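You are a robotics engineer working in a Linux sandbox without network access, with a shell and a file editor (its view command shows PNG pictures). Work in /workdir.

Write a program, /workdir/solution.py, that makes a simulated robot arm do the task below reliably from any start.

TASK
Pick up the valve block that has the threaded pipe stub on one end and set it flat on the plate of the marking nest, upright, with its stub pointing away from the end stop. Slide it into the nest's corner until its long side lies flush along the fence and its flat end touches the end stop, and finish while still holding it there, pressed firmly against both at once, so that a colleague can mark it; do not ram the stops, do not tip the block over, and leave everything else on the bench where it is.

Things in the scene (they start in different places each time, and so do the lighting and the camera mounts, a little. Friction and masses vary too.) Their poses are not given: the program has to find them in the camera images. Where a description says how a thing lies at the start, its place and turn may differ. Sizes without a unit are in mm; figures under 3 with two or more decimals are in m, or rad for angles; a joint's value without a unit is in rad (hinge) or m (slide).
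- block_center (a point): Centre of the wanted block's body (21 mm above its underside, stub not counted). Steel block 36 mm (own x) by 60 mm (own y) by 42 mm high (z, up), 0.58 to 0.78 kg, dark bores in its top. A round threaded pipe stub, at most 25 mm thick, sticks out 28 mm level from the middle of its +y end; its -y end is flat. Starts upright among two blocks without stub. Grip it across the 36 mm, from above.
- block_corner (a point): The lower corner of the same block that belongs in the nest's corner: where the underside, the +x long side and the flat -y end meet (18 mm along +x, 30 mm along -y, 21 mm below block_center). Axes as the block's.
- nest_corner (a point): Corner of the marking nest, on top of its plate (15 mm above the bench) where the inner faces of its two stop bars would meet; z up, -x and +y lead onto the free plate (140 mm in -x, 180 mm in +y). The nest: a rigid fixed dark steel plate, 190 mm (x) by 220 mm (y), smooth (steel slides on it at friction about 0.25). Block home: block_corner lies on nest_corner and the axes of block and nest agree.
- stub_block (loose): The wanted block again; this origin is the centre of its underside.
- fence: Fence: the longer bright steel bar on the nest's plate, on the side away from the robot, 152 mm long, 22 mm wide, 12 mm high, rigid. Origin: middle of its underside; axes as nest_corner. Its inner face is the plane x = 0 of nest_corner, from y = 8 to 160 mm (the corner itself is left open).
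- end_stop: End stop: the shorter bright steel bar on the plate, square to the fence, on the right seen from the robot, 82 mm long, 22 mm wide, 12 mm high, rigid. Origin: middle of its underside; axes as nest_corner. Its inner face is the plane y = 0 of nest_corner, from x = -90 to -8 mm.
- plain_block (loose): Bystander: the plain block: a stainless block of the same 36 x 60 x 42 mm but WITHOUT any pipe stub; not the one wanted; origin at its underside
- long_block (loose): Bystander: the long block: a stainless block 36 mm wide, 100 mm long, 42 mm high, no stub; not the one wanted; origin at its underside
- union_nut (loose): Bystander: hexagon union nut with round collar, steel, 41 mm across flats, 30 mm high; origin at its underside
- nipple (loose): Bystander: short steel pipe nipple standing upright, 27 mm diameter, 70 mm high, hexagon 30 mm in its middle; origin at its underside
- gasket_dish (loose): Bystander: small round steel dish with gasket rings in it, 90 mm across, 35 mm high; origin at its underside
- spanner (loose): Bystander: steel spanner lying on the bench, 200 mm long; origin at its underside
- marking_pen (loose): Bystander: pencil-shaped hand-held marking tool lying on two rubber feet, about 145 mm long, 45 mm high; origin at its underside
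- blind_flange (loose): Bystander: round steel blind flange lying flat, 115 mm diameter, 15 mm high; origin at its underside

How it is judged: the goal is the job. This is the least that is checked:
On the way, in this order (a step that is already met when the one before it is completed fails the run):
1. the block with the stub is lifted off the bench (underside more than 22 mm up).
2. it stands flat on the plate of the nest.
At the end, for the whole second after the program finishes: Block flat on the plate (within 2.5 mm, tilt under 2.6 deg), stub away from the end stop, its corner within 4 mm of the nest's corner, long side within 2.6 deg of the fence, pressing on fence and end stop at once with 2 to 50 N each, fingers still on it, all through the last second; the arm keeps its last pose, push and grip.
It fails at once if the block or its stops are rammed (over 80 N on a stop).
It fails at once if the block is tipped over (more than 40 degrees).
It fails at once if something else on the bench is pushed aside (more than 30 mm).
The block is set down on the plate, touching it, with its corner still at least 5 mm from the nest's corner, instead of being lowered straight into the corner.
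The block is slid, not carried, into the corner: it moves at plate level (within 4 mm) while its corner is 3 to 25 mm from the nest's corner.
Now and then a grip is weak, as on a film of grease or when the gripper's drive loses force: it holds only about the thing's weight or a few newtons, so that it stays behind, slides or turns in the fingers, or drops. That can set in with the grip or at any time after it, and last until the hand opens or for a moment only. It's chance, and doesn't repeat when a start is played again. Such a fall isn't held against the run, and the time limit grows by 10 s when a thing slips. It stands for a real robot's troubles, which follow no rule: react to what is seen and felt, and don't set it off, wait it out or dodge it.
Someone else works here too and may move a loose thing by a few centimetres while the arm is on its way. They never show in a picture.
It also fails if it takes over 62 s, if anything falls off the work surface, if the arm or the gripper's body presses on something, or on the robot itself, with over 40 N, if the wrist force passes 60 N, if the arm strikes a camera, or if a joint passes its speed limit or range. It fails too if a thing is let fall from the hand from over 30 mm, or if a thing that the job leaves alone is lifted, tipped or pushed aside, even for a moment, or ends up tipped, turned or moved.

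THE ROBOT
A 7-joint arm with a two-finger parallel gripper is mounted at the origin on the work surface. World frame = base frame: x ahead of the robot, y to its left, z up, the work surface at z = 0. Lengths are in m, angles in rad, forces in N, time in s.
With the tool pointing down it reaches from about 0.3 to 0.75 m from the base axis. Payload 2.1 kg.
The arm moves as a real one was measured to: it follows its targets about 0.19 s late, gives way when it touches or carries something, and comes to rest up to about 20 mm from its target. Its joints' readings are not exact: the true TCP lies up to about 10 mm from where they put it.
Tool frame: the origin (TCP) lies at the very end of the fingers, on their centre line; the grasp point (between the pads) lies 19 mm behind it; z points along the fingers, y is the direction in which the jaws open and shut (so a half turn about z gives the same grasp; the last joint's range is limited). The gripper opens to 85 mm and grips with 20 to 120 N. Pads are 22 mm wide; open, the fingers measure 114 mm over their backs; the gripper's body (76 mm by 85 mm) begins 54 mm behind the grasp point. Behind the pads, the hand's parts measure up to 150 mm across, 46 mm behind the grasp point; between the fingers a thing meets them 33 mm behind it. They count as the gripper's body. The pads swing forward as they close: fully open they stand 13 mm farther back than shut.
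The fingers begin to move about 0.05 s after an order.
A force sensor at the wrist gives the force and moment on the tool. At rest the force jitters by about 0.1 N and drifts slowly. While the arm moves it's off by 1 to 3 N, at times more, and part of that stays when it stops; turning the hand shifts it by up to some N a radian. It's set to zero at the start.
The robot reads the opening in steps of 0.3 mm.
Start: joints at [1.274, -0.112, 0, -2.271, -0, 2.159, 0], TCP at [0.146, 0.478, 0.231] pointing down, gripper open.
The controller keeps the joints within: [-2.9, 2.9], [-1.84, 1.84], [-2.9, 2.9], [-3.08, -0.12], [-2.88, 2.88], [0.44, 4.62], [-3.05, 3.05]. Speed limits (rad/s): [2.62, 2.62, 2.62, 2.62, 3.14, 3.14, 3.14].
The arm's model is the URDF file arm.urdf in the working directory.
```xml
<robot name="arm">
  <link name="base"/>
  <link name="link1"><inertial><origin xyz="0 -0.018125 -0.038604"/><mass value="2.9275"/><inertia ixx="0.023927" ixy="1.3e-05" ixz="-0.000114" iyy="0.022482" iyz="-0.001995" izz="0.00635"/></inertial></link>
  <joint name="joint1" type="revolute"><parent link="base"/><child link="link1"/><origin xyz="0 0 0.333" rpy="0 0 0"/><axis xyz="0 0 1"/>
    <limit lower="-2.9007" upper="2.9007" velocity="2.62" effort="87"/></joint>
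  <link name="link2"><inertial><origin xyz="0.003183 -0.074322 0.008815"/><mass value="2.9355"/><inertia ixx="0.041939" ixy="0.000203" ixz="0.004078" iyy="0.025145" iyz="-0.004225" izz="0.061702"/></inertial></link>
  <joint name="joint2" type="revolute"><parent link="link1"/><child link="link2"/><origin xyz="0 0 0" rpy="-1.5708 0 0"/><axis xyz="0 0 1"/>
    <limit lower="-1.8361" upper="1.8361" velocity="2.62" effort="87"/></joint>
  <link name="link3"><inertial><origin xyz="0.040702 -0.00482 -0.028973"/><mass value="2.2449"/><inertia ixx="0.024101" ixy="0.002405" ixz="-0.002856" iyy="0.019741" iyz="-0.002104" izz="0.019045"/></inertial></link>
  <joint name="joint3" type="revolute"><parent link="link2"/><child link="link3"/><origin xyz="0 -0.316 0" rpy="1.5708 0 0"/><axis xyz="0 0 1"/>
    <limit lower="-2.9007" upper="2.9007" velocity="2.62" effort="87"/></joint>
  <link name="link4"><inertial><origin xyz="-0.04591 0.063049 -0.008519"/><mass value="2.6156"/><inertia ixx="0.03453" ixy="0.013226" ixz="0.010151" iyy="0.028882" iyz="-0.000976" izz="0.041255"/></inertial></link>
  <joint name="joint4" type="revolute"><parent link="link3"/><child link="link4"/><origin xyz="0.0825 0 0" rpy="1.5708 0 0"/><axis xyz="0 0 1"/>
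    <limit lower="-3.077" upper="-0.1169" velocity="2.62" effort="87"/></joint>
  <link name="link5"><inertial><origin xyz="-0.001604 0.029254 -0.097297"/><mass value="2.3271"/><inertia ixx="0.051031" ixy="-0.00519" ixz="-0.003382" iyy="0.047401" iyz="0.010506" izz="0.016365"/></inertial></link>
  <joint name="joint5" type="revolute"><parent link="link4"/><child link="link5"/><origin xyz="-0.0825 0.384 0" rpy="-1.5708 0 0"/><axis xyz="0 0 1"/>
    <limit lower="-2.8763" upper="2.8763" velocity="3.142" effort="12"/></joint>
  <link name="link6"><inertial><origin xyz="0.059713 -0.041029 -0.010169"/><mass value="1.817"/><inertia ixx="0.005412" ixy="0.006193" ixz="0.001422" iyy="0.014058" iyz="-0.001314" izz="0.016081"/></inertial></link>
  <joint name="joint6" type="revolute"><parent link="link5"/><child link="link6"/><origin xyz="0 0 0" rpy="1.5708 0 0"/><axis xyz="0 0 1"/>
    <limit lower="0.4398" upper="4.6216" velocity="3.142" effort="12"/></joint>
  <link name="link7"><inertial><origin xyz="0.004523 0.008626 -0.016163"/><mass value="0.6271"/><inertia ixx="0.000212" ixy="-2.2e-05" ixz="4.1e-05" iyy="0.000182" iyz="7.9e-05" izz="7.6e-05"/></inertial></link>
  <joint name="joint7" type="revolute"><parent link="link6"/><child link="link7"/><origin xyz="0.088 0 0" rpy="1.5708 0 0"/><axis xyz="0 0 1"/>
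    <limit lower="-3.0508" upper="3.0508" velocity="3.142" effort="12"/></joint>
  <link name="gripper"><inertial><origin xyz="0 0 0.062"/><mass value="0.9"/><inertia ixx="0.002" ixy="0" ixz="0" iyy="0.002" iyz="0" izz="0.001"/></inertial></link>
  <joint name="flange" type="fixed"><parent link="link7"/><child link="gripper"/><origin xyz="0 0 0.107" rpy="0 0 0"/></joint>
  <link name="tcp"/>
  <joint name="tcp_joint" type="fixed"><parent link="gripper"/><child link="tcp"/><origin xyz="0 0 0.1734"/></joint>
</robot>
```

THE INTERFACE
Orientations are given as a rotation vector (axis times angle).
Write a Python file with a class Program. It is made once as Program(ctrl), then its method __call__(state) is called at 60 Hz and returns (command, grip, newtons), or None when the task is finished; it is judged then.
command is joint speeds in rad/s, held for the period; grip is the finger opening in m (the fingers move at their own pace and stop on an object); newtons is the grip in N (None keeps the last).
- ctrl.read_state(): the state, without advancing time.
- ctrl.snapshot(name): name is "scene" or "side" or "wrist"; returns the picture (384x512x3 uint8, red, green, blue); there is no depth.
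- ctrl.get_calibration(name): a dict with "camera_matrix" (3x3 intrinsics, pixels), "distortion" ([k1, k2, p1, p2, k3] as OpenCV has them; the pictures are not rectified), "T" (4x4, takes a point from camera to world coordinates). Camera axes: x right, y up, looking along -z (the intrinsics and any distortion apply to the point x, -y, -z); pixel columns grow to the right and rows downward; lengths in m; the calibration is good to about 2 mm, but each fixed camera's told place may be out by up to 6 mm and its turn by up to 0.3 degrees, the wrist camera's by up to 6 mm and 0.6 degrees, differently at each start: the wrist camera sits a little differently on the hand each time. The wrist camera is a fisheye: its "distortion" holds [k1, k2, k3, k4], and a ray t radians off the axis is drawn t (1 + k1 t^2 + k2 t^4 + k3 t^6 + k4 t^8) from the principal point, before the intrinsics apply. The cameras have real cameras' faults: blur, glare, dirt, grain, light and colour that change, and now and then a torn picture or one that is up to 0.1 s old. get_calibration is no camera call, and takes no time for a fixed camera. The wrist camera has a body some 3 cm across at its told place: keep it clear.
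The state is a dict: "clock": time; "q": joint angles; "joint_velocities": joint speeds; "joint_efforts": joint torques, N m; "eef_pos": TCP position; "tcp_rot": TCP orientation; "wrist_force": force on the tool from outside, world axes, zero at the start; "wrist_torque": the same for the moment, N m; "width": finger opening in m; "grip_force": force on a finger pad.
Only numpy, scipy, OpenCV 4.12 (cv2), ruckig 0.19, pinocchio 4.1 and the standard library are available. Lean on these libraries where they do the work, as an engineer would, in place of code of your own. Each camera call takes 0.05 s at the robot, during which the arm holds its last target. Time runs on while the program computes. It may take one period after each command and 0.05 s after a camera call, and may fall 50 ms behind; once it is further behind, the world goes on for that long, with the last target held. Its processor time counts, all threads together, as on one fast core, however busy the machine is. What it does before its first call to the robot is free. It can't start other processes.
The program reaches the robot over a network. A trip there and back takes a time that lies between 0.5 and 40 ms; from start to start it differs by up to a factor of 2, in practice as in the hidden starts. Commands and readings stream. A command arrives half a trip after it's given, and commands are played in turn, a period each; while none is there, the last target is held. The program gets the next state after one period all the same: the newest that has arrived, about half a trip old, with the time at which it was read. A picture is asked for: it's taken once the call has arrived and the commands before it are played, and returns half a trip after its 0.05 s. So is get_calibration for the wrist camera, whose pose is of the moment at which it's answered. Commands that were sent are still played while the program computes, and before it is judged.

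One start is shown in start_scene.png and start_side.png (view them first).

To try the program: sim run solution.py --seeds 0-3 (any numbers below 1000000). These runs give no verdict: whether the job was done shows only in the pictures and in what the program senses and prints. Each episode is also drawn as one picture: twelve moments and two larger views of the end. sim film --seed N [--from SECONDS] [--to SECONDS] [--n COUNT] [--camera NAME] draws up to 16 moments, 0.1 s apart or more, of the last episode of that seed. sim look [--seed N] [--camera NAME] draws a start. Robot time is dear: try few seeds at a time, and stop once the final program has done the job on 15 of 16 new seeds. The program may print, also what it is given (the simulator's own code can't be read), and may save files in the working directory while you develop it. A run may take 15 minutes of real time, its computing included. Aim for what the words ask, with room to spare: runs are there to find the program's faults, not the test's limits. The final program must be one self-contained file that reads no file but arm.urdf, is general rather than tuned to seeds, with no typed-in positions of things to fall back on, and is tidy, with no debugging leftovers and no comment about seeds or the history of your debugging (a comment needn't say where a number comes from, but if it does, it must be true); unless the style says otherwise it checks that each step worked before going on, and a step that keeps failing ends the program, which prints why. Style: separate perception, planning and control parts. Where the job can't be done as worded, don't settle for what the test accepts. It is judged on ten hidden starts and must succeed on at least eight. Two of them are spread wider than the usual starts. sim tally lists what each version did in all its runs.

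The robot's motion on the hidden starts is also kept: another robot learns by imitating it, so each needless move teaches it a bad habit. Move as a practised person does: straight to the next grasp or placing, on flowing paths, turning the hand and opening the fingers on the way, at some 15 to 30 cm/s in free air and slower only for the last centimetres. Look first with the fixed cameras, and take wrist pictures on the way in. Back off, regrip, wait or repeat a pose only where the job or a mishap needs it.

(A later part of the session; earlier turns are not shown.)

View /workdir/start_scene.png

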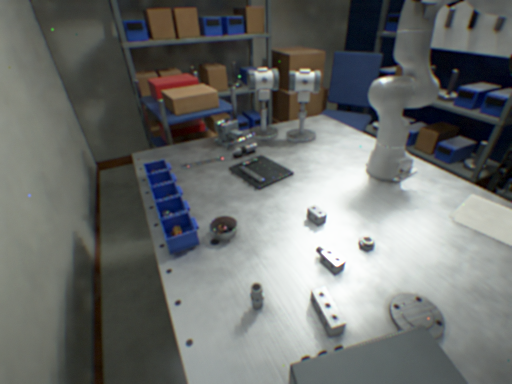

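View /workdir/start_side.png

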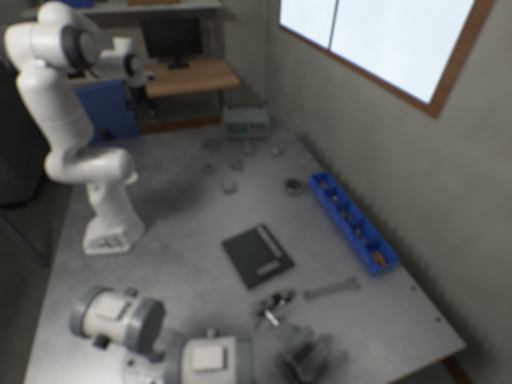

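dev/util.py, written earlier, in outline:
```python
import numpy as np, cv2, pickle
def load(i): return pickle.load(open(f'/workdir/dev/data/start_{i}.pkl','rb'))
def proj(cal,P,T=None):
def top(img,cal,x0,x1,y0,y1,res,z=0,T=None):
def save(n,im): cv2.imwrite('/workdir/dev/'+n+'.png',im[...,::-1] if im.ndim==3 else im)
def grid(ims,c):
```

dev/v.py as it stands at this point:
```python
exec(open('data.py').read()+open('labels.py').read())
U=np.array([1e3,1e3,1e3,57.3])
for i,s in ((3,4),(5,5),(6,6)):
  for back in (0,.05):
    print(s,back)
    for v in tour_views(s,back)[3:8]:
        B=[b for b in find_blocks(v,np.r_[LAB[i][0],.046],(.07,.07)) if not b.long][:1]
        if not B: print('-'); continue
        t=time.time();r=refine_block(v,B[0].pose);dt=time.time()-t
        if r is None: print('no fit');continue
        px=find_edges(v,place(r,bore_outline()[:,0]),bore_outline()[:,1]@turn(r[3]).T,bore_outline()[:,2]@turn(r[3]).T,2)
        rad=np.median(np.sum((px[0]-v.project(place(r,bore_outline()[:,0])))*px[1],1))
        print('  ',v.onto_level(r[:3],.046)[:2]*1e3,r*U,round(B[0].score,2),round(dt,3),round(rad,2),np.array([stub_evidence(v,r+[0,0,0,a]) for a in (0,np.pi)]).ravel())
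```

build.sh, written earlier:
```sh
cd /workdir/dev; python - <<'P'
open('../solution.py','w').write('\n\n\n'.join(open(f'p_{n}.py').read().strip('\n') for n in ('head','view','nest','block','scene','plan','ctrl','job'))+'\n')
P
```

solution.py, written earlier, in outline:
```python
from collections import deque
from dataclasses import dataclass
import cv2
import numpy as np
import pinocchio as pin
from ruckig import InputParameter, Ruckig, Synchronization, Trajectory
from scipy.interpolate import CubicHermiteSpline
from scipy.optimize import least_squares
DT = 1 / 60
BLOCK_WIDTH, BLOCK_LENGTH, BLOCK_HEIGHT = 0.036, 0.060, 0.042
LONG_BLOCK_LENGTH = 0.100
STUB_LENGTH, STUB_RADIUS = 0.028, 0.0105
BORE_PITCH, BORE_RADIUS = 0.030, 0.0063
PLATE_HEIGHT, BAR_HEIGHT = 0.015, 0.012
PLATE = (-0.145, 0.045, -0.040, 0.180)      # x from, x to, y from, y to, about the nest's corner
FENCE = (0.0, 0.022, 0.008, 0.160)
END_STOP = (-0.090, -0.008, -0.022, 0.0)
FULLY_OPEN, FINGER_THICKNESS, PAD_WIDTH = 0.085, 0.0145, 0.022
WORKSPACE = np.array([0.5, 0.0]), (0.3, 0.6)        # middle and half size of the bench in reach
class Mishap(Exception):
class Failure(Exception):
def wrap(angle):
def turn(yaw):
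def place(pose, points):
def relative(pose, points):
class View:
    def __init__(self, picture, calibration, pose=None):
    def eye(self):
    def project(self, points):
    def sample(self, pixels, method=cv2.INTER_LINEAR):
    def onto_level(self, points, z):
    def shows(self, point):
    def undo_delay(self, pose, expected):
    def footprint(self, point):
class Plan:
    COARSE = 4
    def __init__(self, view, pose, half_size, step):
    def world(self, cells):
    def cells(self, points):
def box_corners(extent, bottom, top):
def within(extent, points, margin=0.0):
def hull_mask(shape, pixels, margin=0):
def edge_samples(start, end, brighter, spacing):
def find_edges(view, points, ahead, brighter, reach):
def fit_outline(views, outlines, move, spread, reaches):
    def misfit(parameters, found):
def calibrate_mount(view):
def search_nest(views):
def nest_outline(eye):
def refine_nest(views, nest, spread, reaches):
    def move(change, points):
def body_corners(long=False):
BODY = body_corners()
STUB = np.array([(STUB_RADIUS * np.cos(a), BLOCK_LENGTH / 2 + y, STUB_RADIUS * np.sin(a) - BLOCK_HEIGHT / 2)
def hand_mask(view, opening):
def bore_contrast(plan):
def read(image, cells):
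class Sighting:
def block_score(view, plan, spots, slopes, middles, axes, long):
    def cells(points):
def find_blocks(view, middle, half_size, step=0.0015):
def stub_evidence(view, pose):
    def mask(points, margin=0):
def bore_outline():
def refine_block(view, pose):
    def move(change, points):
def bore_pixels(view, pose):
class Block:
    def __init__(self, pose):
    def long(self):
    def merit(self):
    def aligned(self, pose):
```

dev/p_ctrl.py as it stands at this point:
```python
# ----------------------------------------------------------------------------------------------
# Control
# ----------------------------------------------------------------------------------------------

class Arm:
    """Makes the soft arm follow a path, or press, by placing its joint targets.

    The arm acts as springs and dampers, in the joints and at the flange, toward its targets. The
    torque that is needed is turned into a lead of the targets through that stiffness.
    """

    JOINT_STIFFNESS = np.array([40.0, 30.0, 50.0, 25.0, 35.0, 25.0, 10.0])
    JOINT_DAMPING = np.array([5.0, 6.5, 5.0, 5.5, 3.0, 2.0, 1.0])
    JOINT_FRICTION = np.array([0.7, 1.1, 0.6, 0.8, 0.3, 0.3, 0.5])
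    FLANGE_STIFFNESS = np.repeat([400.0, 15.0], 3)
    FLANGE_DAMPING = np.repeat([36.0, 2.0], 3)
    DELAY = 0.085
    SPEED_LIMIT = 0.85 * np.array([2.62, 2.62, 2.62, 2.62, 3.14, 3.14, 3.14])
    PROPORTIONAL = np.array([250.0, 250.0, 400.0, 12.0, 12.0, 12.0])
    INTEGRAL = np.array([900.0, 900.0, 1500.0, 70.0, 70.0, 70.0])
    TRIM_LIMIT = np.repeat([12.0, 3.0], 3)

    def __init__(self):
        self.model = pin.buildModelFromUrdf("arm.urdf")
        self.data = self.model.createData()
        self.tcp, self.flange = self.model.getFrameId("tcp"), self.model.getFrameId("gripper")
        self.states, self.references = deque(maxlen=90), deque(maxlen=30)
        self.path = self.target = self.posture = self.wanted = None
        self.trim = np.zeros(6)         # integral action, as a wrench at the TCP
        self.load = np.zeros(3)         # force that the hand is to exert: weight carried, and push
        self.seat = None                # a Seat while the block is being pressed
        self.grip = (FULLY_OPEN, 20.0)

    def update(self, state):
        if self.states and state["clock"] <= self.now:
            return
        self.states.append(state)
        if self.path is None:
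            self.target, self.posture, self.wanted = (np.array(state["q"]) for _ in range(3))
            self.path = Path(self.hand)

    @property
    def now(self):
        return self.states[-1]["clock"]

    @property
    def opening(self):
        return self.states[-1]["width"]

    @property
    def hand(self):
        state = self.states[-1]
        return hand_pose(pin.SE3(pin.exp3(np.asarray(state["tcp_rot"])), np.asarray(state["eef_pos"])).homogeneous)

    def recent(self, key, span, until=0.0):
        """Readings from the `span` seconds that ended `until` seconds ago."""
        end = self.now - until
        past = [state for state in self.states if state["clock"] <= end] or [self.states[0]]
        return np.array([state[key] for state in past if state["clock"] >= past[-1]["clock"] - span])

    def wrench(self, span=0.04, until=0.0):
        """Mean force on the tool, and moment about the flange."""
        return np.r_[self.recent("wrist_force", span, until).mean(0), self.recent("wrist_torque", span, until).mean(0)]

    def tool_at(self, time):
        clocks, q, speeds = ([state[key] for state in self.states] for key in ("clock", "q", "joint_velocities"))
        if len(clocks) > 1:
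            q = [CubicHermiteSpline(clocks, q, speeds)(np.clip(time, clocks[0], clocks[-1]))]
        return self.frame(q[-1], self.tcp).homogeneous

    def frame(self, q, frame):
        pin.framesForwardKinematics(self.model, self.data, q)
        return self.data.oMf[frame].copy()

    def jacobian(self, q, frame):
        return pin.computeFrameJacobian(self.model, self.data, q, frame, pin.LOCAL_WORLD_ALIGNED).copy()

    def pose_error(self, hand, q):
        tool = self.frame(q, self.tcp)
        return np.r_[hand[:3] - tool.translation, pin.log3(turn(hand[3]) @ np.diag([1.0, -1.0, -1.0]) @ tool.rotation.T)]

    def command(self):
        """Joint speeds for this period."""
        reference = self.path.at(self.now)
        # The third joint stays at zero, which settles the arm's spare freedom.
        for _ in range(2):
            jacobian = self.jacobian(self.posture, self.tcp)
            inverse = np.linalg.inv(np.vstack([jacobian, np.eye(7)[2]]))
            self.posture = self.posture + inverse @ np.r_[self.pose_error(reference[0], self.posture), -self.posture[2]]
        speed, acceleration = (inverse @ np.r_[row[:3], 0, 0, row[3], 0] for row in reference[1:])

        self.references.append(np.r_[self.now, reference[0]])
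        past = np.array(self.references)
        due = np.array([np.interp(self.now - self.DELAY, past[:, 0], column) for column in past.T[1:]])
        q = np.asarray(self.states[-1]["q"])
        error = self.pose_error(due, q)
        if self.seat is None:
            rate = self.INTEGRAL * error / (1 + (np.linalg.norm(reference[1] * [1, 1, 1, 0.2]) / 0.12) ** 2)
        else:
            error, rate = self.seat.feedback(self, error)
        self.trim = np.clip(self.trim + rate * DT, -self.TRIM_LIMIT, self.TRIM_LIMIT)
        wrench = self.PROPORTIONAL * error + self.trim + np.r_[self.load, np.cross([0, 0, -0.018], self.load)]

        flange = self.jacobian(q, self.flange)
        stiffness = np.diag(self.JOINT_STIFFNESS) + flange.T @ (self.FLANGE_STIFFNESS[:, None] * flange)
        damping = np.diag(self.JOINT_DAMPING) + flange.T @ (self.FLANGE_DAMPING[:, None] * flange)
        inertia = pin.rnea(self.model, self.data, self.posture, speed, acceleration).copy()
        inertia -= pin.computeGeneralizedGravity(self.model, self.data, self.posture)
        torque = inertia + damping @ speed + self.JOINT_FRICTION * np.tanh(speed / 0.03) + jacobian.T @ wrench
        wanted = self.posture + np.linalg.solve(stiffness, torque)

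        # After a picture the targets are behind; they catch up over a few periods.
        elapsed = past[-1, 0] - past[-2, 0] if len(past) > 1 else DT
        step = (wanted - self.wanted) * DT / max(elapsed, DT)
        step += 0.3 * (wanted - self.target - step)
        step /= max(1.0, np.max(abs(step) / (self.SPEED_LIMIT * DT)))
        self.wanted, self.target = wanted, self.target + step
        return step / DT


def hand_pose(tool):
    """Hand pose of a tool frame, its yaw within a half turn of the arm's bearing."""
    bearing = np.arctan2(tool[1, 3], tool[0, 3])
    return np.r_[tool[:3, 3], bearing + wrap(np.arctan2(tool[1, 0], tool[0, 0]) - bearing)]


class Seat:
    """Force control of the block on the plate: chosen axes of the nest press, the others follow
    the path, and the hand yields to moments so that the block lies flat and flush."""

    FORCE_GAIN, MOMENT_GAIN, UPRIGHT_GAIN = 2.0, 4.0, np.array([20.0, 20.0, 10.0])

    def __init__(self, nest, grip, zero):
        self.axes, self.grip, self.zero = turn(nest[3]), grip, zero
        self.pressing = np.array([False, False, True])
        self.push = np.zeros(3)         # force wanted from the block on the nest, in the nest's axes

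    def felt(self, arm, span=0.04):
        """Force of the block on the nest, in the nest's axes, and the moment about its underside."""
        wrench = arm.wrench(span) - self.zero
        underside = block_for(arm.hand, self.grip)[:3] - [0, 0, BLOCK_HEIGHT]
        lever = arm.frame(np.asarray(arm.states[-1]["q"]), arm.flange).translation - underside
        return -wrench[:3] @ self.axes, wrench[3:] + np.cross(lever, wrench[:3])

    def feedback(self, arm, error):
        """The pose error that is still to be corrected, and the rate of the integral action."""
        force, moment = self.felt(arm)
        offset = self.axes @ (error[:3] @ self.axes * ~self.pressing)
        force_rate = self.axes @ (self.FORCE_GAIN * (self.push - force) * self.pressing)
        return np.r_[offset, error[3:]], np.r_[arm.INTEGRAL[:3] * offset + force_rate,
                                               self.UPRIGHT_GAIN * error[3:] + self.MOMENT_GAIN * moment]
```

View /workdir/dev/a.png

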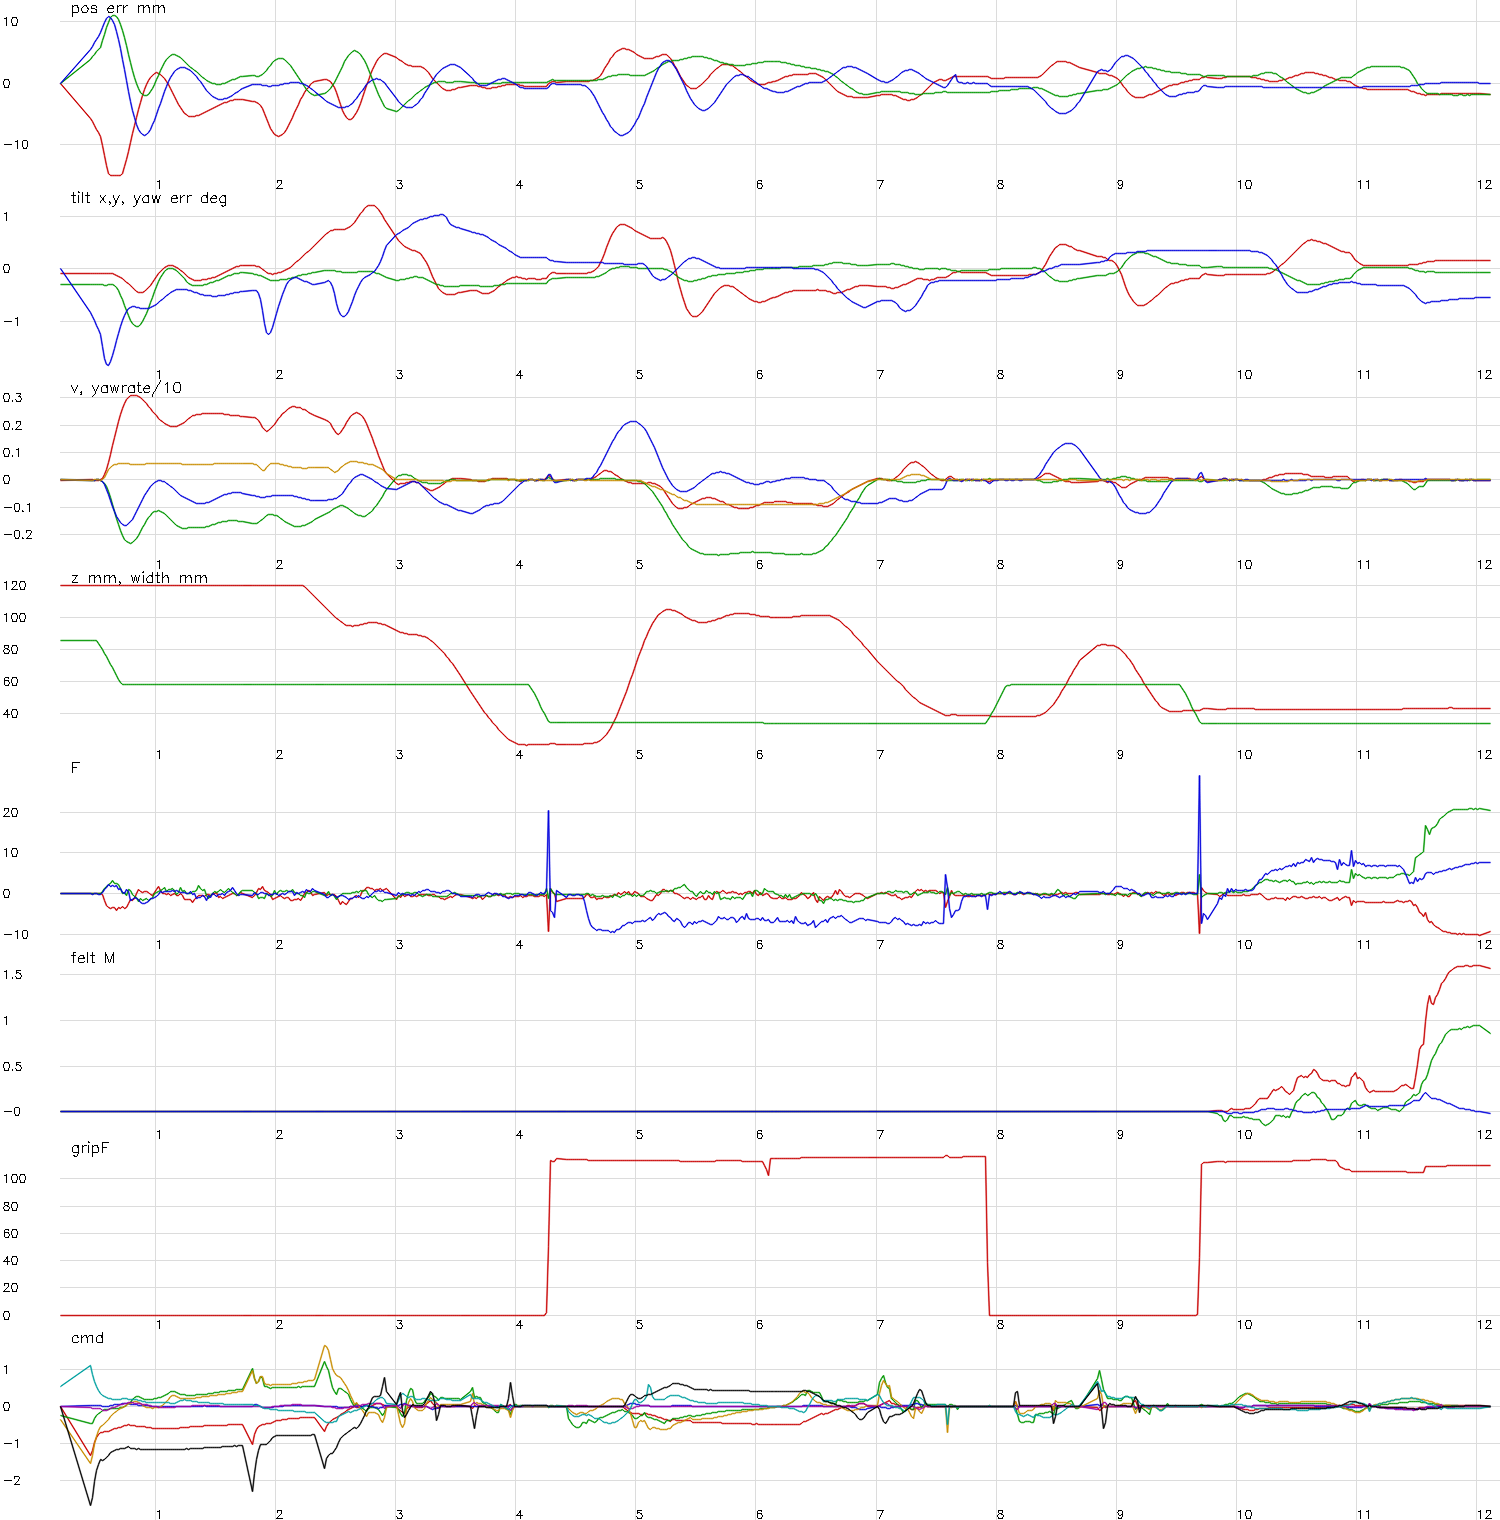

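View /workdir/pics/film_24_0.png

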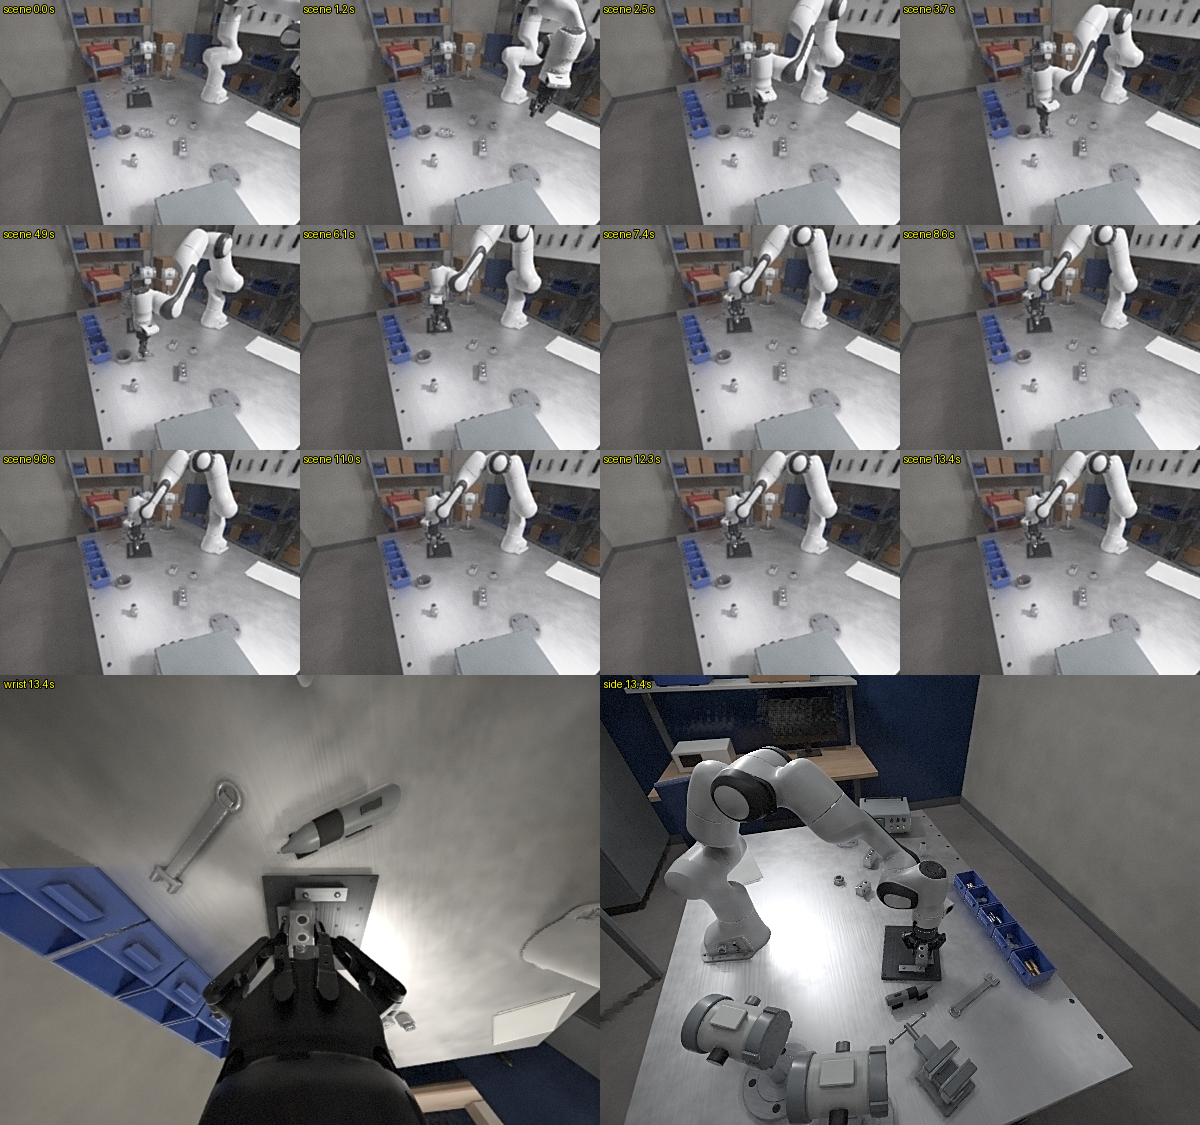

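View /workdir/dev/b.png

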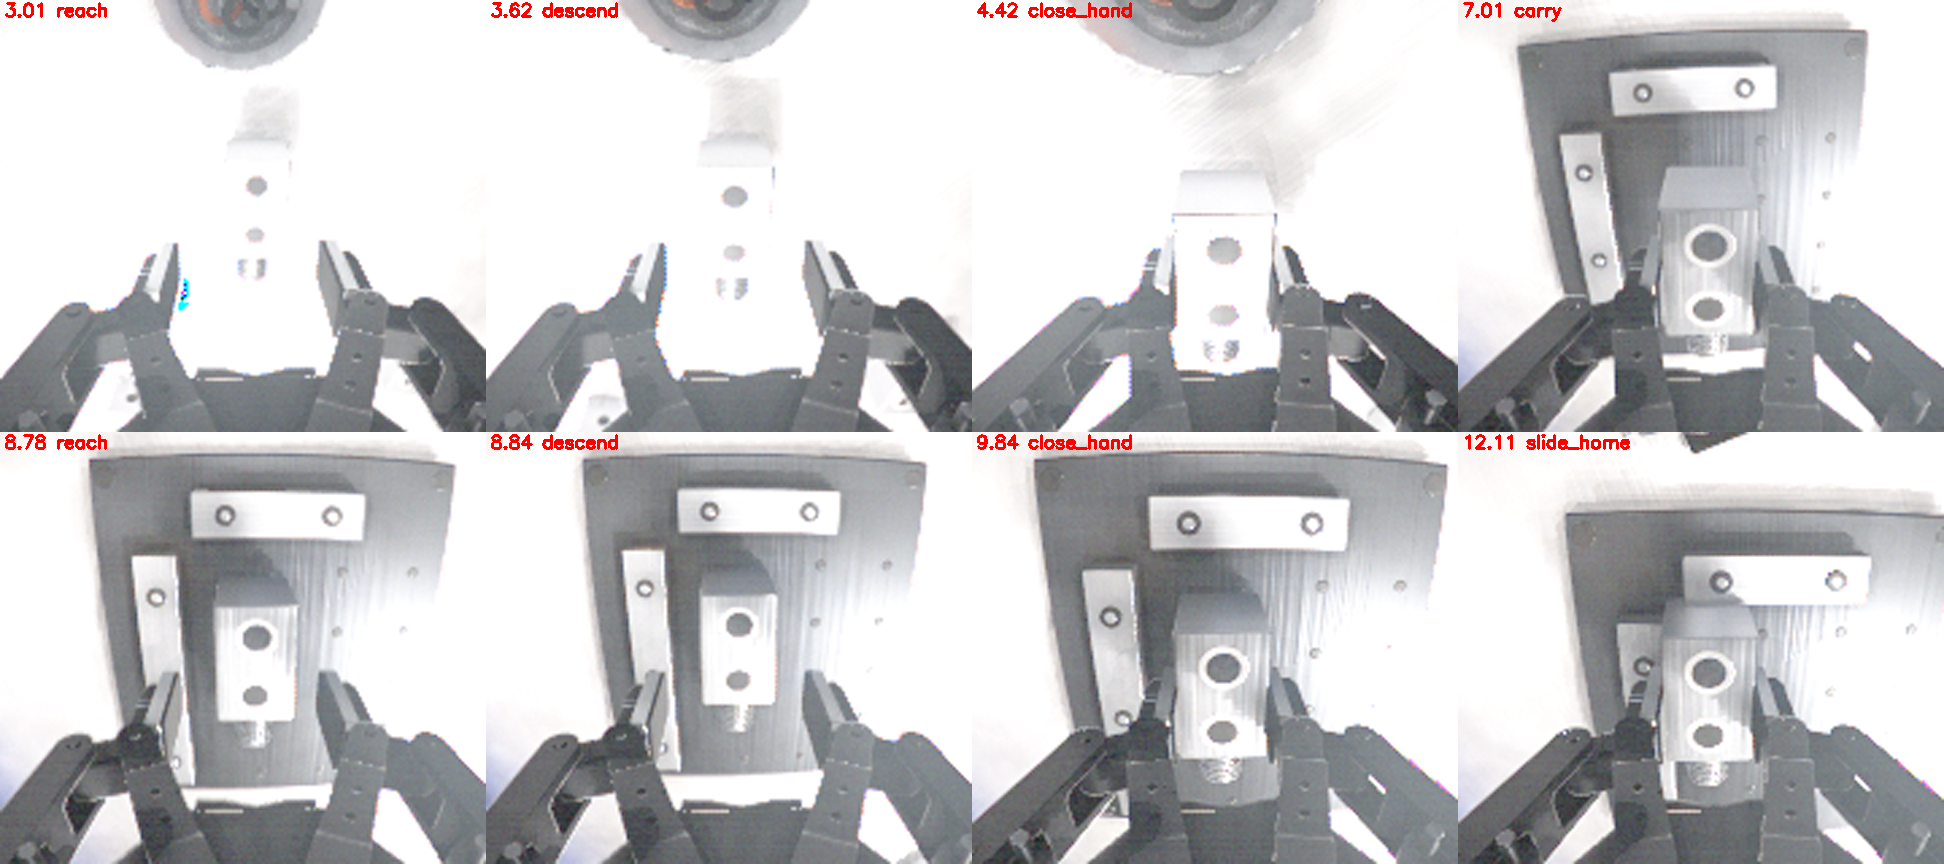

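```bash
cd /workdir/dev; cat > v.py <<'E'
from util import *
np.set_printoptions(precision=2,suppress=True,linewidth=200)
d=pickle.load(open('data/r_0.pkl','rb')); L=d['log']
for l in L:
    if l['clock']>9.8 and int(l['clock']*60)%6==0: print('%.2f'%l['clock'],l['wrist_force'],l['wrist_torque'],l['felt'],l['trim'],l['load'],l['hand']*[1e3,1e3,1e3,57.3])
for l in L:
    if 5.9<l['clock']<6.25 or 4.2<l['clock']<4.4: print('%.2f'%l['clock'],l['wrist_force'],l['wrist_torque'],l['width']*1e3,round(l['grip_force'],1))
E
python v.py
```

```text
9.91 [ 0.12  0.16 -0.81] [-0.03 -0.11 -0.01] [ 0.04 -0.08 -6.42  0.   -0.11 -0.01] [-0.4  -0.06  3.24  0.47 -0.38 -0.15] [ 0.    0.   -0.92] [ 537.35 -254.51   42.91   72.15]
10.01 [-0.49  0.38  0.76] [ 0.03  0.04 -0.02] [ 0.49 -0.19 -8.03  0.02 -0.06 -0.01] [-0.49 -0.17  3.74  0.48 -0.41 -0.16] [ 0.17 -0.41 -4.25] [ 537.39 -254.53   42.94   72.15]
10.11 [-0.38  0.76  0.87] [ 0.11 -0.   -0.01] [ 0.5  -0.37 -8.13  0.04 -0.08 -0.01] [-0.58 -0.27  3.04  0.49 -0.44 -0.17] [ 0.99 -2.44 -7.05] [ 537.37 -254.56   42.94   72.15]
10.21 [-0.12  2.72  3.46] [ 0.6  -0.13  0.03] [  0.74  -2.36 -10.4    0.15  -0.12   0.02] [-0.66 -0.38  2.05  0.53 -0.48 -0.17] [ 1.2  -2.96 -7.3 ] [ 537.26 -254.74   42.86   72.13]
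10.31 [-1.19  3.01  5.67] [0.74 0.18 0.02] [  2.02  -2.55 -12.79   0.24  -0.08   0.03] [-0.69 -0.54  1.64  0.6  -0.53 -0.17] [ 1.2  -2.96 -7.3 ] [ 537.87 -256.69   42.82   71.99]
10.41 [-1.69  3.25  6.67] [0.73 0.2  0.02] [  2.13  -2.54 -13.53   0.22  -0.07   0.03] [-0.73 -0.63  1.48  0.7  -0.55 -0.15] [ 1.2  -2.96 -7.3 ] [ 539.72 -261.26   42.79   71.67]
10.51 [-1.09  2.47  7.53] [ 0.8   0.34 -0.  ] [  1.52  -2.12 -14.49   0.37   0.13   0.  ] [-0.82 -0.59  1.5   0.81 -0.53 -0.14] [ 1.2  -2.96 -7.3 ] [ 542.04 -266.39   42.76   71.54]
10.61 [-0.99  2.47  7.91] [ 0.84  0.39 -0.  ] [  1.78  -2.21 -15.46   0.41   0.18  -0.01] [-0.96 -0.45  1.7   0.97 -0.45 -0.13] [ 1.2  -2.96 -7.3 ] [ 544.13 -270.59   42.73   71.61]
10.71 [-1.16  2.76  8.38] [0.78 0.27 0.01] [  1.69  -2.34 -15.68   0.35   0.1    0.01] [-1.1  -0.34  2.01  1.15 -0.36 -0.13] [ 1.2  -2.96 -7.3 ] [ 545.39 -273.42   42.73   71.75]
10.81 [-1.46  2.83  7.77] [0.78 0.21 0.02] [  2.29  -2.19 -15.17   0.34  -0.09   0.03] [-1.19 -0.33  2.29  1.3  -0.35 -0.11] [ 1.2  -2.96 -7.3 ] [ 546.46 -275.91   42.78   71.88]
10.91 [-0.66  2.81  7.04] [0.72 0.19 0.03] [  1.66  -2.45 -14.41   0.28   0.02   0.03] [-1.24 -0.4   2.4   1.42 -0.35 -0.1 ] [ 1.2  -2.96 -7.3 ] [ 547.65 -278.8    42.8    71.98]
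11.01 [-1.91  4.41  7.26] [1.12 0.45 0.03] [  3.01  -3.57 -14.54   0.36   0.07   0.03] [-1.23 -0.5   2.59  1.57 -0.31 -0.08] [ 1.2  -2.96 -7.3 ] [ 547.93 -280.7    42.84   72.01]
11.11 [-2.21  3.86  6.85] [0.89 0.48 0.05] [  3.12  -3.03 -14.07   0.21   0.04   0.06] [-1.19 -0.64  2.68  1.69 -0.28 -0.05] [ 1.2  -2.96 -7.3 ] [ 547.93 -280.78   42.87   71.99]
11.21 [-2.1   3.99  6.79] [0.91 0.46 0.05] [  3.13  -3.08 -14.06   0.22   0.03   0.06] [-1.31 -0.58  2.7   1.78 -0.27 -0.02] [ 1.88 -4.23 -7.3 ] [ 547.92 -280.79   42.87   71.99]
11.31 [-2.1   4.03  6.83] [0.93 0.45 0.07] [  3.15  -3.07 -14.07   0.22   0.03   0.07] [-1.15 -1.    2.71  1.87 -0.25  0.01] [ 3.58 -7.41 -7.3 ] [ 547.92 -280.79   42.87   71.99]
11.41 [-1.98  4.78  4.81] [1.15 0.53 0.07] [  3.31  -4.02 -12.91   0.3    0.1    0.07] [-0.56 -2.05  2.66  1.97 -0.24  0.04] [  5.79 -11.53  -7.3 ] [ 547.91 -281.07   42.96   71.96]
11.51 [-3.36  9.09  3.05] [2.37 0.9  0.11] [  5.15  -6.52 -10.42   0.52   0.19   0.13] [ 0.43 -3.74  1.98  2.1  -0.17  0.09] [  8.   -15.66  -7.3 ] [ 547.3  -283.51   43.14   71.75]
11.61 [-7.08 14.53  5.15] [3.77 2.03 0.1 ] [ 10.42 -13.09 -12.35   1.27   0.49   0.17] [ 1.28 -4.92  1.44  2.48 -0.02  0.17] [  9.7  -18.84  -7.3 ] [ 547.08 -285.12   43.4    71.67]
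11.71 [-8.99 18.64  5.48] [5.01 2.58 0.07] [ 13.64 -14.56 -12.57   1.4    0.76   0.12] [ 1.78 -5.57  1.12  2.99  0.25  0.23] [ 10.38 -20.11  -7.3 ] [ 547.22 -285.33   43.51   71.69]
11.81 [-9.82 20.54  6.24] [5.54 2.83 0.02] [ 15.35 -16.45 -13.35   1.57   0.91   0.07] [ 2.   -5.68  0.93  3.    0.6   0.28] [ 10.38 -20.11  -7.3 ] [ 547.26 -285.43   43.54   71.71]
11.91 [-10.    20.65   7.06] [ 5.58  2.9  -0.02] [ 15.62 -16.62 -14.1    1.6    0.93   0.03] [ 2.12 -5.59  0.9   3.    0.97  0.31] [ 10.38 -20.11  -7.3 ] [ 547.25 -285.44   43.52   71.73]
12.01 [-10.15  20.73   7.49] [ 5.61  2.95 -0.04] [ 15.83 -16.69 -14.74   1.61   0.95   0.  ] [ 2.21 -5.47  1.    3.    1.35  0.32] [ 10.38 -20.11  -7.3 ] [ 547.24 -285.43   43.51   71.74]
12.11 [-9.24 20.31  7.53] [ 5.48  2.69 -0.06] [ 14.86 -16.54 -14.81   1.57   0.86  -0.02] [ 2.22 -5.45  1.03  3.    1.41  0.32] [ 10.38 -20.11  -7.3 ] [ 547.19 -285.4    43.48   71.75]
4.21 [-0.43 -0.17  0.26] [-0.08 -0.06 -0.01] 44.688 0.0
4.22 [-0.51 -0.21  0.12] [-0.09 -0.04  0.  ] 42.256 0.0
4.24 [-0.63 -0.22  0.  ] [-0.09 -0.03 -0.  ] 39.824000000000005 0.0
4.26 [-0.22  1.19  0.8 ] [ 0.52 -0.28 -0.04] 37.392 2.0
4.28 [-9.24 -1.14 20.28] [-0.14  2.03  0.1 ] 35.264 50.5
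4.29 [ 1.34  1.36 -4.25] [ 0.28 -0.68 -0.01] 34.352000000000004 113.6
4.31 [ 0.24  0.4  -4.6 ] [ 0.08 -0.19 -0.01] 34.352000000000004 113.2
4.33 [ 0.01 -0.18 -5.79] [-0.06 -0.36 -0.01] 34.352000000000004 113.2
4.34 [-1.9  -0.12  0.79] [0.03 0.38 0.01] 34.352000000000004 114.7
5.91 [ 0.23 -0.79 -6.26] [-0.14 -0.04 -0.  ] 34.352000000000004 113.2
5.92 [ 0.38 -0.08 -4.96] [-0.14 -0.04 -0.01] 34.352000000000004 113.2
5.94 [ 0.62  0.1  -6.02] [-0.14 -0.04  0.01] 34.352000000000004 113.2
5.96 [ 0.44  0.23 -6.27] [-0.14 -0.02  0.01] 34.352000000000004 113.2
5.97 [ 0.07 -0.77 -6.27] [-0.12 -0.02 -0.  ] 34.352000000000004 113.2
5.99 [ 0.65  0.63 -6.42] [-0.13 -0.01  0.  ] 34.352000000000004 113.2
6.01 [-0.28  0.72 -6.11] [-0.11 -0.02 -0.  ] 34.352000000000004 113.2
6.03 [-0.46  0.46 -6.15] [-0.12 -0.01 -0.  ] 34.352000000000004 113.2
6.04 [ 0.32 -0.13 -6.69] [-0.12 -0.    0.  ] 34.352000000000004 113.2
6.06 [-0.4   0.06 -5.78] [-0.11  0.23  0.12] 34.352000000000004 112.6
6.08 [-0.26  1.2  -6.59] [-0.05 -0.13 -0.02] 34.048 110.0
6.09 [-0.08  0.76 -6.59] [-0.12  0.01 -0.  ] 34.048 106.8
6.11 [-0.27  0.56 -6.26] [-0.06  0.    0.01] 34.048 102.6
6.12 [-0.9   0.62 -7.15] [-0.12  0.04  0.  ] 34.048 115.4
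6.14 [-1.28  0.48 -7.18] [-0.11 -0.03 -0.01] 34.048 115.4
6.16 [-1.17  0.09 -6.85] [-0.1  -0.03 -0.01] 34.048 115.4
6.17 [-1.2  -0.3  -5.97] [-0.12 -0.03  0.  ] 34.048 115.4
6.19 [-0.63 -0.53 -6.88] [-0.1  -0.04 -0.  ] 34.048 115.4
6.21 [-1.24 -0.46 -6.8 ] [-0.13 -0.04  0.  ] 34.048 115.4
6.22 [-1.09 -1.06 -6.78] [-0.11 -0.05 -0.01] 34.048 115.4
6.24 [-1.05 -0.32 -6.8 ] [-0.12 -0.05 -0.  ] 34.048 115.4
```

```bash
cd /workdir/dev; cat > fit2.py <<'E'
from util import *
import pinocchio as pin
from scipy.signal import savgol_filter as sg, lfilter
np.set_printoptions(precision=3,suppress=True,linewidth=170)
m=pin.buildModelFromUrdf('../arm.urdf');D=m.createData(); f=m.getFrameId('gripper')
d=pickle.load(open(f'data/t_4.pkl','rb')); L=d['log'][1:]; g=lambda k:np.array([l[k] for l in L]); t=g('clock')
q,qt,v,tau=g('q'),g('qt'),g('joint_velocities'),g('joint_efforts')
G=np.array([pin.computeGeneralizedGravity(m,D,x).copy() for x in q]); Js=np.array([pin.computeFrameJacobian(m,D,x,f,pin.LOCAL_WORLD_ALIGNED).copy() for x in q])
# target ramps over the period that precedes the next logged state
T=np.arange(t[0],t[-1],.001); tk=np.r_[t[0],t[:-1]+1/60]; tk2=np.sort(np.r_[tk,t+1e-6]); 
Q=np.array([qt[np.searchsorted(tk,x+1e-7,'right')-1] for x in tk2]); QT=np.array([np.interp(T,tk2,c) for c in Q.T]).T
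for tf in (.001,.015,.03,.045,.06):
  a=np.exp(-.001/tf); F=lfilter([1-a],[1,-a],QT-QT[0],axis=0)+QT[0]; best=None
  for lag in np.arange(0,.11,.005):
    e=np.array([np.interp(t-lag,T,c) for c in F.T]).T-q; A=[]
    for i in range(len(t)):
        J=Js[i];Jv,Jw=J[:3],J[3:]
        A.append(np.c_[np.diag(e[i]),Jv.T@Jv@e[i],Jw.T@Jw@e[i],-np.diag(v[i]),-Jv.T@Jv@v[i],-Jw.T@Jw@v[i],np.eye(7),Jv[2]])
    A=np.vstack(A);b=(tau-G).ravel();c,*_=np.linalg.lstsq(A,b,rcond=None);r=np.std(A@c-b)
    if best is None or r<best[0]: best=(r,lag,c)
  print(tf,best[0].round(4),best[1],best[2][:9],best[2][9:18],best[2][18:])
A=[];b=[]
for name,tmax in (('t_4',99),('r_0',4.1)):
    L=[l for l in pickle.load(open(f'data/{name}.pkl','rb'))['log'][2:] if l['clock']<tmax]; t=g('clock'); q,v,tau=g('q'),g('joint_velocities'),g('joint_efforts')
    a=sg(v,7,2,deriv=1,delta=1/60,axis=0); ok=np.ones(len(t),bool)
    for i in np.where(np.diff(t)>.02)[0]: ok[max(i-4,0):i+6]=False
    for i in np.where(ok)[0]:
        r=tau[i]-pin.rnea(m,D,q[i],v[i],a[i]); Jv=pin.computeFrameJacobian(m,D,q[i],f,pin.LOCAL_WORLD_ALIGNED)[:3]; k=abs(v[i])>.02
        A.append(np.c_[np.diag(np.sign(v[i])),np.diag(v[i]),np.diag(a[i]),Jv[2]][k]); b.append(r[k])
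A=np.vstack(A);b=np.concatenate(b);c,*_=np.linalg.lstsq(A,b,rcond=None);print(c[:21].reshape(3,7),c[21],np.std(A@c-b))
E
python fit2.py
```

```text
0.001 0.0852 0.08 [ 46.294  29.752  46.693  25.542  78.917  24.634   9.881 387.614  14.694] [ 6.706  6.649 11.061  6.058 -2.282  2.358  1.198 38.87   2.048] [ 0.102  0.039  0.056 -0.307 -0.013 -0.009  0.002  1.929]
0.015 0.0972 0.07 [ 49.97   29.069  47.191  25.03  385.403  24.866   9.3   409.288  15.408] [ 6.916  6.55  13.779  5.956 -2.285  2.223  1.067 39.057  2.054] [ 0.159  0.23   0.053 -0.451 -0.014 -0.044  0.002  2.236]
0.03 0.1023 0.055 [ 49.722  29.407  47.554  24.941 203.865  25.024   9.585 404.795  14.971] [ 6.901  6.575 15.254  5.905 -2.804  2.245  1.103 38.413  1.992] [ 0.16   0.194  0.051 -0.423 -0.014 -0.036  0.     2.183]
0.045 0.1176 0.05 [ 53.018  28.883  48.261  24.243 531.1    25.355   8.968 430.022  15.751] [ 6.78   6.432 18.102  5.672 -2.837  1.994  0.933 36.832  1.928] [ 0.213  0.441  0.045 -0.607 -0.016 -0.08  -0.001  2.584]
0.06 0.132 0.045 [ 54.221  28.944  48.74   23.758 685.328  25.644   8.736 443.695  16.05 ] [ 6.399  6.317 20.276  5.419 -2.828  1.752  0.819 33.866  1.798] [ 0.231  0.596  0.039 -0.72  -0.018 -0.106 -0.003  2.839]
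[[  1.105   0.831   1.097   0.944   0.912   0.402   0.539]
 [ -0.374  -0.305 -15.577  -0.248   0.028   0.41   -0.04 ]
 [  0.148   0.084   0.416   0.078  -0.016   0.081   0.034]] 2.7812520711231383 0.22656517630343206
```

```bash
cd /workdir/dev; python - <<'E'
s=open('p_ctrl.py').read()
s=s.replace("np.array([0.7, 1.1, 0.6, 0.8, 0.3, 0.3, 0.5])","np.array([0.9, 0.9, 0.8, 0.8, 0.8, 0.35, 0.5])\n    ROTOR_INERTIA = np.array([0.15, 0.1, 0.1, 0.08, 0.07, 0.07, 0.035])")
s=s.replace("        self.seat = None ","        self.mass = 0.0                 # of the block, while it hangs in the fingers\n        self.seat = None ")
s=s.replace("        flange = self.jacobian(q, self.flange)\n","        wrench[:3] += self.mass * reference[2, :3]\n\n        flange = self.jacobian(q, self.flange)\n").replace("self.load)]\n\n        wrench","self.load)]\n        wrench")
s=s.replace("inertia -= pin.computeGeneralizedGravity(self.model, self.data, self.posture)","inertia += self.ROTOR_INERTIA * acceleration - pin.computeGeneralizedGravity(self.model, self.data, self.posture)")
open('p_ctrl.py','w').write(s)
E
sh build.sh; cat > osim.py <<'E'
import os,sys; os.chdir('/workdir'); sys.path.insert(0,'.'); sys.dont_write_bytecode=True
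import solution as S, numpy as np, pinocchio as pin
from util import plot
np.set_printoptions(precision=2,suppress=True,linewidth=170)
m=pin.buildModelFromUrdf('arm.urdf');D=m.createData();f=m.getFrameId('gripper');ft=m.getFrameId('tcp')
def sim(delay=.08,show=False,**kw):
    arm=S.Arm()
    for k,v in kw.items(): setattr(arm,k,v)
    q=np.array([1.274,-.1056,0,-2.2704,0,2.159,0]);v=np.zeros(7);t=0;h=1/600;hist=[(-1,q.copy()),(0,q.copy())];mass=0;log=[]
    fr=np.array([1.05,1.0,1.0,.87,.9,.35,.54]);Kx=np.repeat([400,15.],3);Dx=np.repeat([37,2.],3)
    def adv(n):
        nonlocal q,v,t
        H=hist[-12:];ts=[a for a,b in H];qs=np.array([b for a,b in H])
        for i in range(n):
            qt=np.array([np.interp(t-delay,ts,c) for c in qs.T]);J=pin.computeFrameJacobian(m,D,q,f,pin.LOCAL_WORLD_ALIGNED).copy();Jt=pin.computeFrameJacobian(m,D,q,ft,pin.LOCAL_WORLD_ALIGNED)[:3].copy()
            M=pin.crba(m,D,q).copy();M=np.triu(M)+np.triu(M,1).T+np.diag([.15,.1,.1,.08,.07,.07,.035])+mass*Jt.T@Jt+.3*J[:3].T@J[:3]
            tau=(np.diag([40,30,50,25,35,25,10.])+J.T@(Kx[:,None]*J))@(qt-q)-(np.diag([5,6,5,5.5,3,2.3,1.1])+J.T@(Dx[:,None]*J))@v-pin.nonLinearEffects(m,D,q,v)+pin.computeGeneralizedGravity(m,D,q)-Jt[2]*mass*9.81
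            W=np.linalg.inv(M)*h;v=v+W@tau;p=np.zeros(7)
            for _ in range(4):
                for j in range(7):
                    n_=np.clip(p[j]-v[j]/W[j,j],-fr[j],fr[j]);v=v+W[:,j]*(n_-p[j]);p[j]=n_
            q=q+v*h;t+=h
    def st():
        pin.framesForwardKinematics(m,D,q);T=D.oMf[ft];return dict(clock=t,q=q.copy(),joint_velocities=v.copy(),eef_pos=T.translation.copy(),tcp_rot=pin.log3(T.rotation),width=.05)
    arm.update(st());P=arm.path;qt=q.copy();done=set()
    def at(x):
        if t>=x and x not in done: done.add(x);return True
    def snap(): hist.append((t+4/60,qt.copy()));adv(40);arm.update(st())
    G=np.array([.6,.2,.02,2.2])
    while t<7.6:
        arm.update(st())
        if at(.1):P.travel(t,G,acceleration=.55);P.rise_to(t,.062,duration=P.level.end-t+.3);E=P.level.end
        if t>.2:
            if at(E-1.2) or at(E-.6):snap()
            if at(E):snap();P.rise_to(t,.02,speed=.1)
            if at(E+.4):snap()
        if at(4):P.rise_to(t,.1)
        if t>4:arm.load=np.array([0,0,6.7*min(1,(t-4)/.12)]);arm.mass=.68;mass=.74*np.clip((t-4.12)/.08,0,1)
        if at(4.45):P.travel(t,np.array([.55,-.25,0,1.4]),acceleration=.55)
        if at(6.1):P.rise_to(t,.045,duration=P.level.end-t+.35)
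        c=arm.command();qt=qt+c/60;hist.append((t+1/60,qt.copy()))
        log.append(np.r_[t,arm.hand,P.at(t)[0],pin.exp3(arm.states[-1]['tcp_rot'])[:2,2],c]);adv(10)
    L=np.array(log);T=L[:,0];e=L[:,1:5]-np.array([np.interp(T-.085,T,c) for c in L[:,5:9].T]).T;vel=np.gradient(L[:,1:4],T,axis=0);acc=np.gradient(vel,T,axis=0)
    k=np.searchsorted(T,3.7)
    print('rms',1e3*np.sqrt((e[:,:3]**2).mean(0)),'max',1e3*abs(e[:,:3]).max(0),'grasp',e[k]*[1e3,1e3,1e3,57.3],np.degrees(L[k,9:11]),'end',e[-1]*[1e3,1e3,1e3,57.3],np.degrees(L[-1,9:11]),'acc %.3f'%np.sqrt((acc**2).mean()))
    if show: plot('a',T,[('e',e[:,:3]*1e3),('ang',np.degrees(np.c_[L[:,9:11],e[:,3]])),('v',vel),('cmd',L[:,11:])])
if __name__=='__main__':
    A=np.array
    for P,I in (([250,250,400,12,12,12],[900,900,1500,70,70,70]),([150,150,200,8,8,8],[700,700,1000,60,60,60]),([60,60,80,4,4,4],[500,500,700,50,50,50]),([150,150,200,15,15,15],[500,500,700,100,100,100])):
        for dl in (.075,.09): sim(dl,show=P[0]==150 and P[3]==8 and dl<.08,PROPORTIONAL=A(P,float),INTEGRAL=A(I,float))
E
OMP_NUM_THREADS=1 python osim.py
```

View /workdir/dev/a.png

```text
rms [1.61 2.03 1.02] max [7.15 4.47 3.13] grasp [-0.03 -1.38 -0.14  0.13] [0.06 0.04] end [ 0.02  0.68 -0.37  0.15] [-0.04  0.05] acc 0.235
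rms [2.62 3.14 1.48] max [9.25 7.08 3.87] grasp [ 0.24 -1.95 -1.58  0.3 ] [0.02 0.02] end [-0.32  0.02 -0.84 -0.19] [-0.07  0.06] acc 0.240
rms [1.76 1.91 1.19] max [7.5  4.2  4.34] grasp [-0.16 -1.58  0.35  0.05] [0. 0.] end [-0.04  0.5  -0.45  0.28] [-0.02  0.01] acc 0.227
rms [2.9  3.38 1.67] max [9.95 7.65 6.25] grasp [ 0.29 -2.24 -0.64  0.21] [-0.01 -0.  ] end [-0.31 -0.06 -0.85 -0.07] [-0.03  0.04] acc 0.231
rms [1.96 1.53 1.33] max [8.06 3.97 4.71] grasp [-0.51 -0.89  0.64  0.05] [-0.01 -0.  ] end [ 0.03 -0.05 -0.62  0.36] [ 0.01 -0.  ] acc 0.222
rms [3.28 3.19 1.95] max [10.97  7.18  7.44] grasp [-0.11 -1.47 -0.17  0.21] [-0.02 -0.01] end [-0.22 -0.72 -0.98  0.02] [-0.01  0.  ] acc 0.225
rms [1.8  1.73 1.23] max [7.63 4.07 4.26] grasp [-0.27 -1.46  0.54  0.05] [0.01 0.  ] end [-0.09  0.35 -0.59  0.16] [-0.03  0.01] acc 0.227
rms [2.97 3.13 1.75] max [10.23  6.73  6.56] grasp [ 0.11 -2.02 -0.32  0.2 ] [-0.01 -0.  ] end [-0.2  -0.04 -0.92 -0.22] [-0.04  0.02] acc 0.231
```

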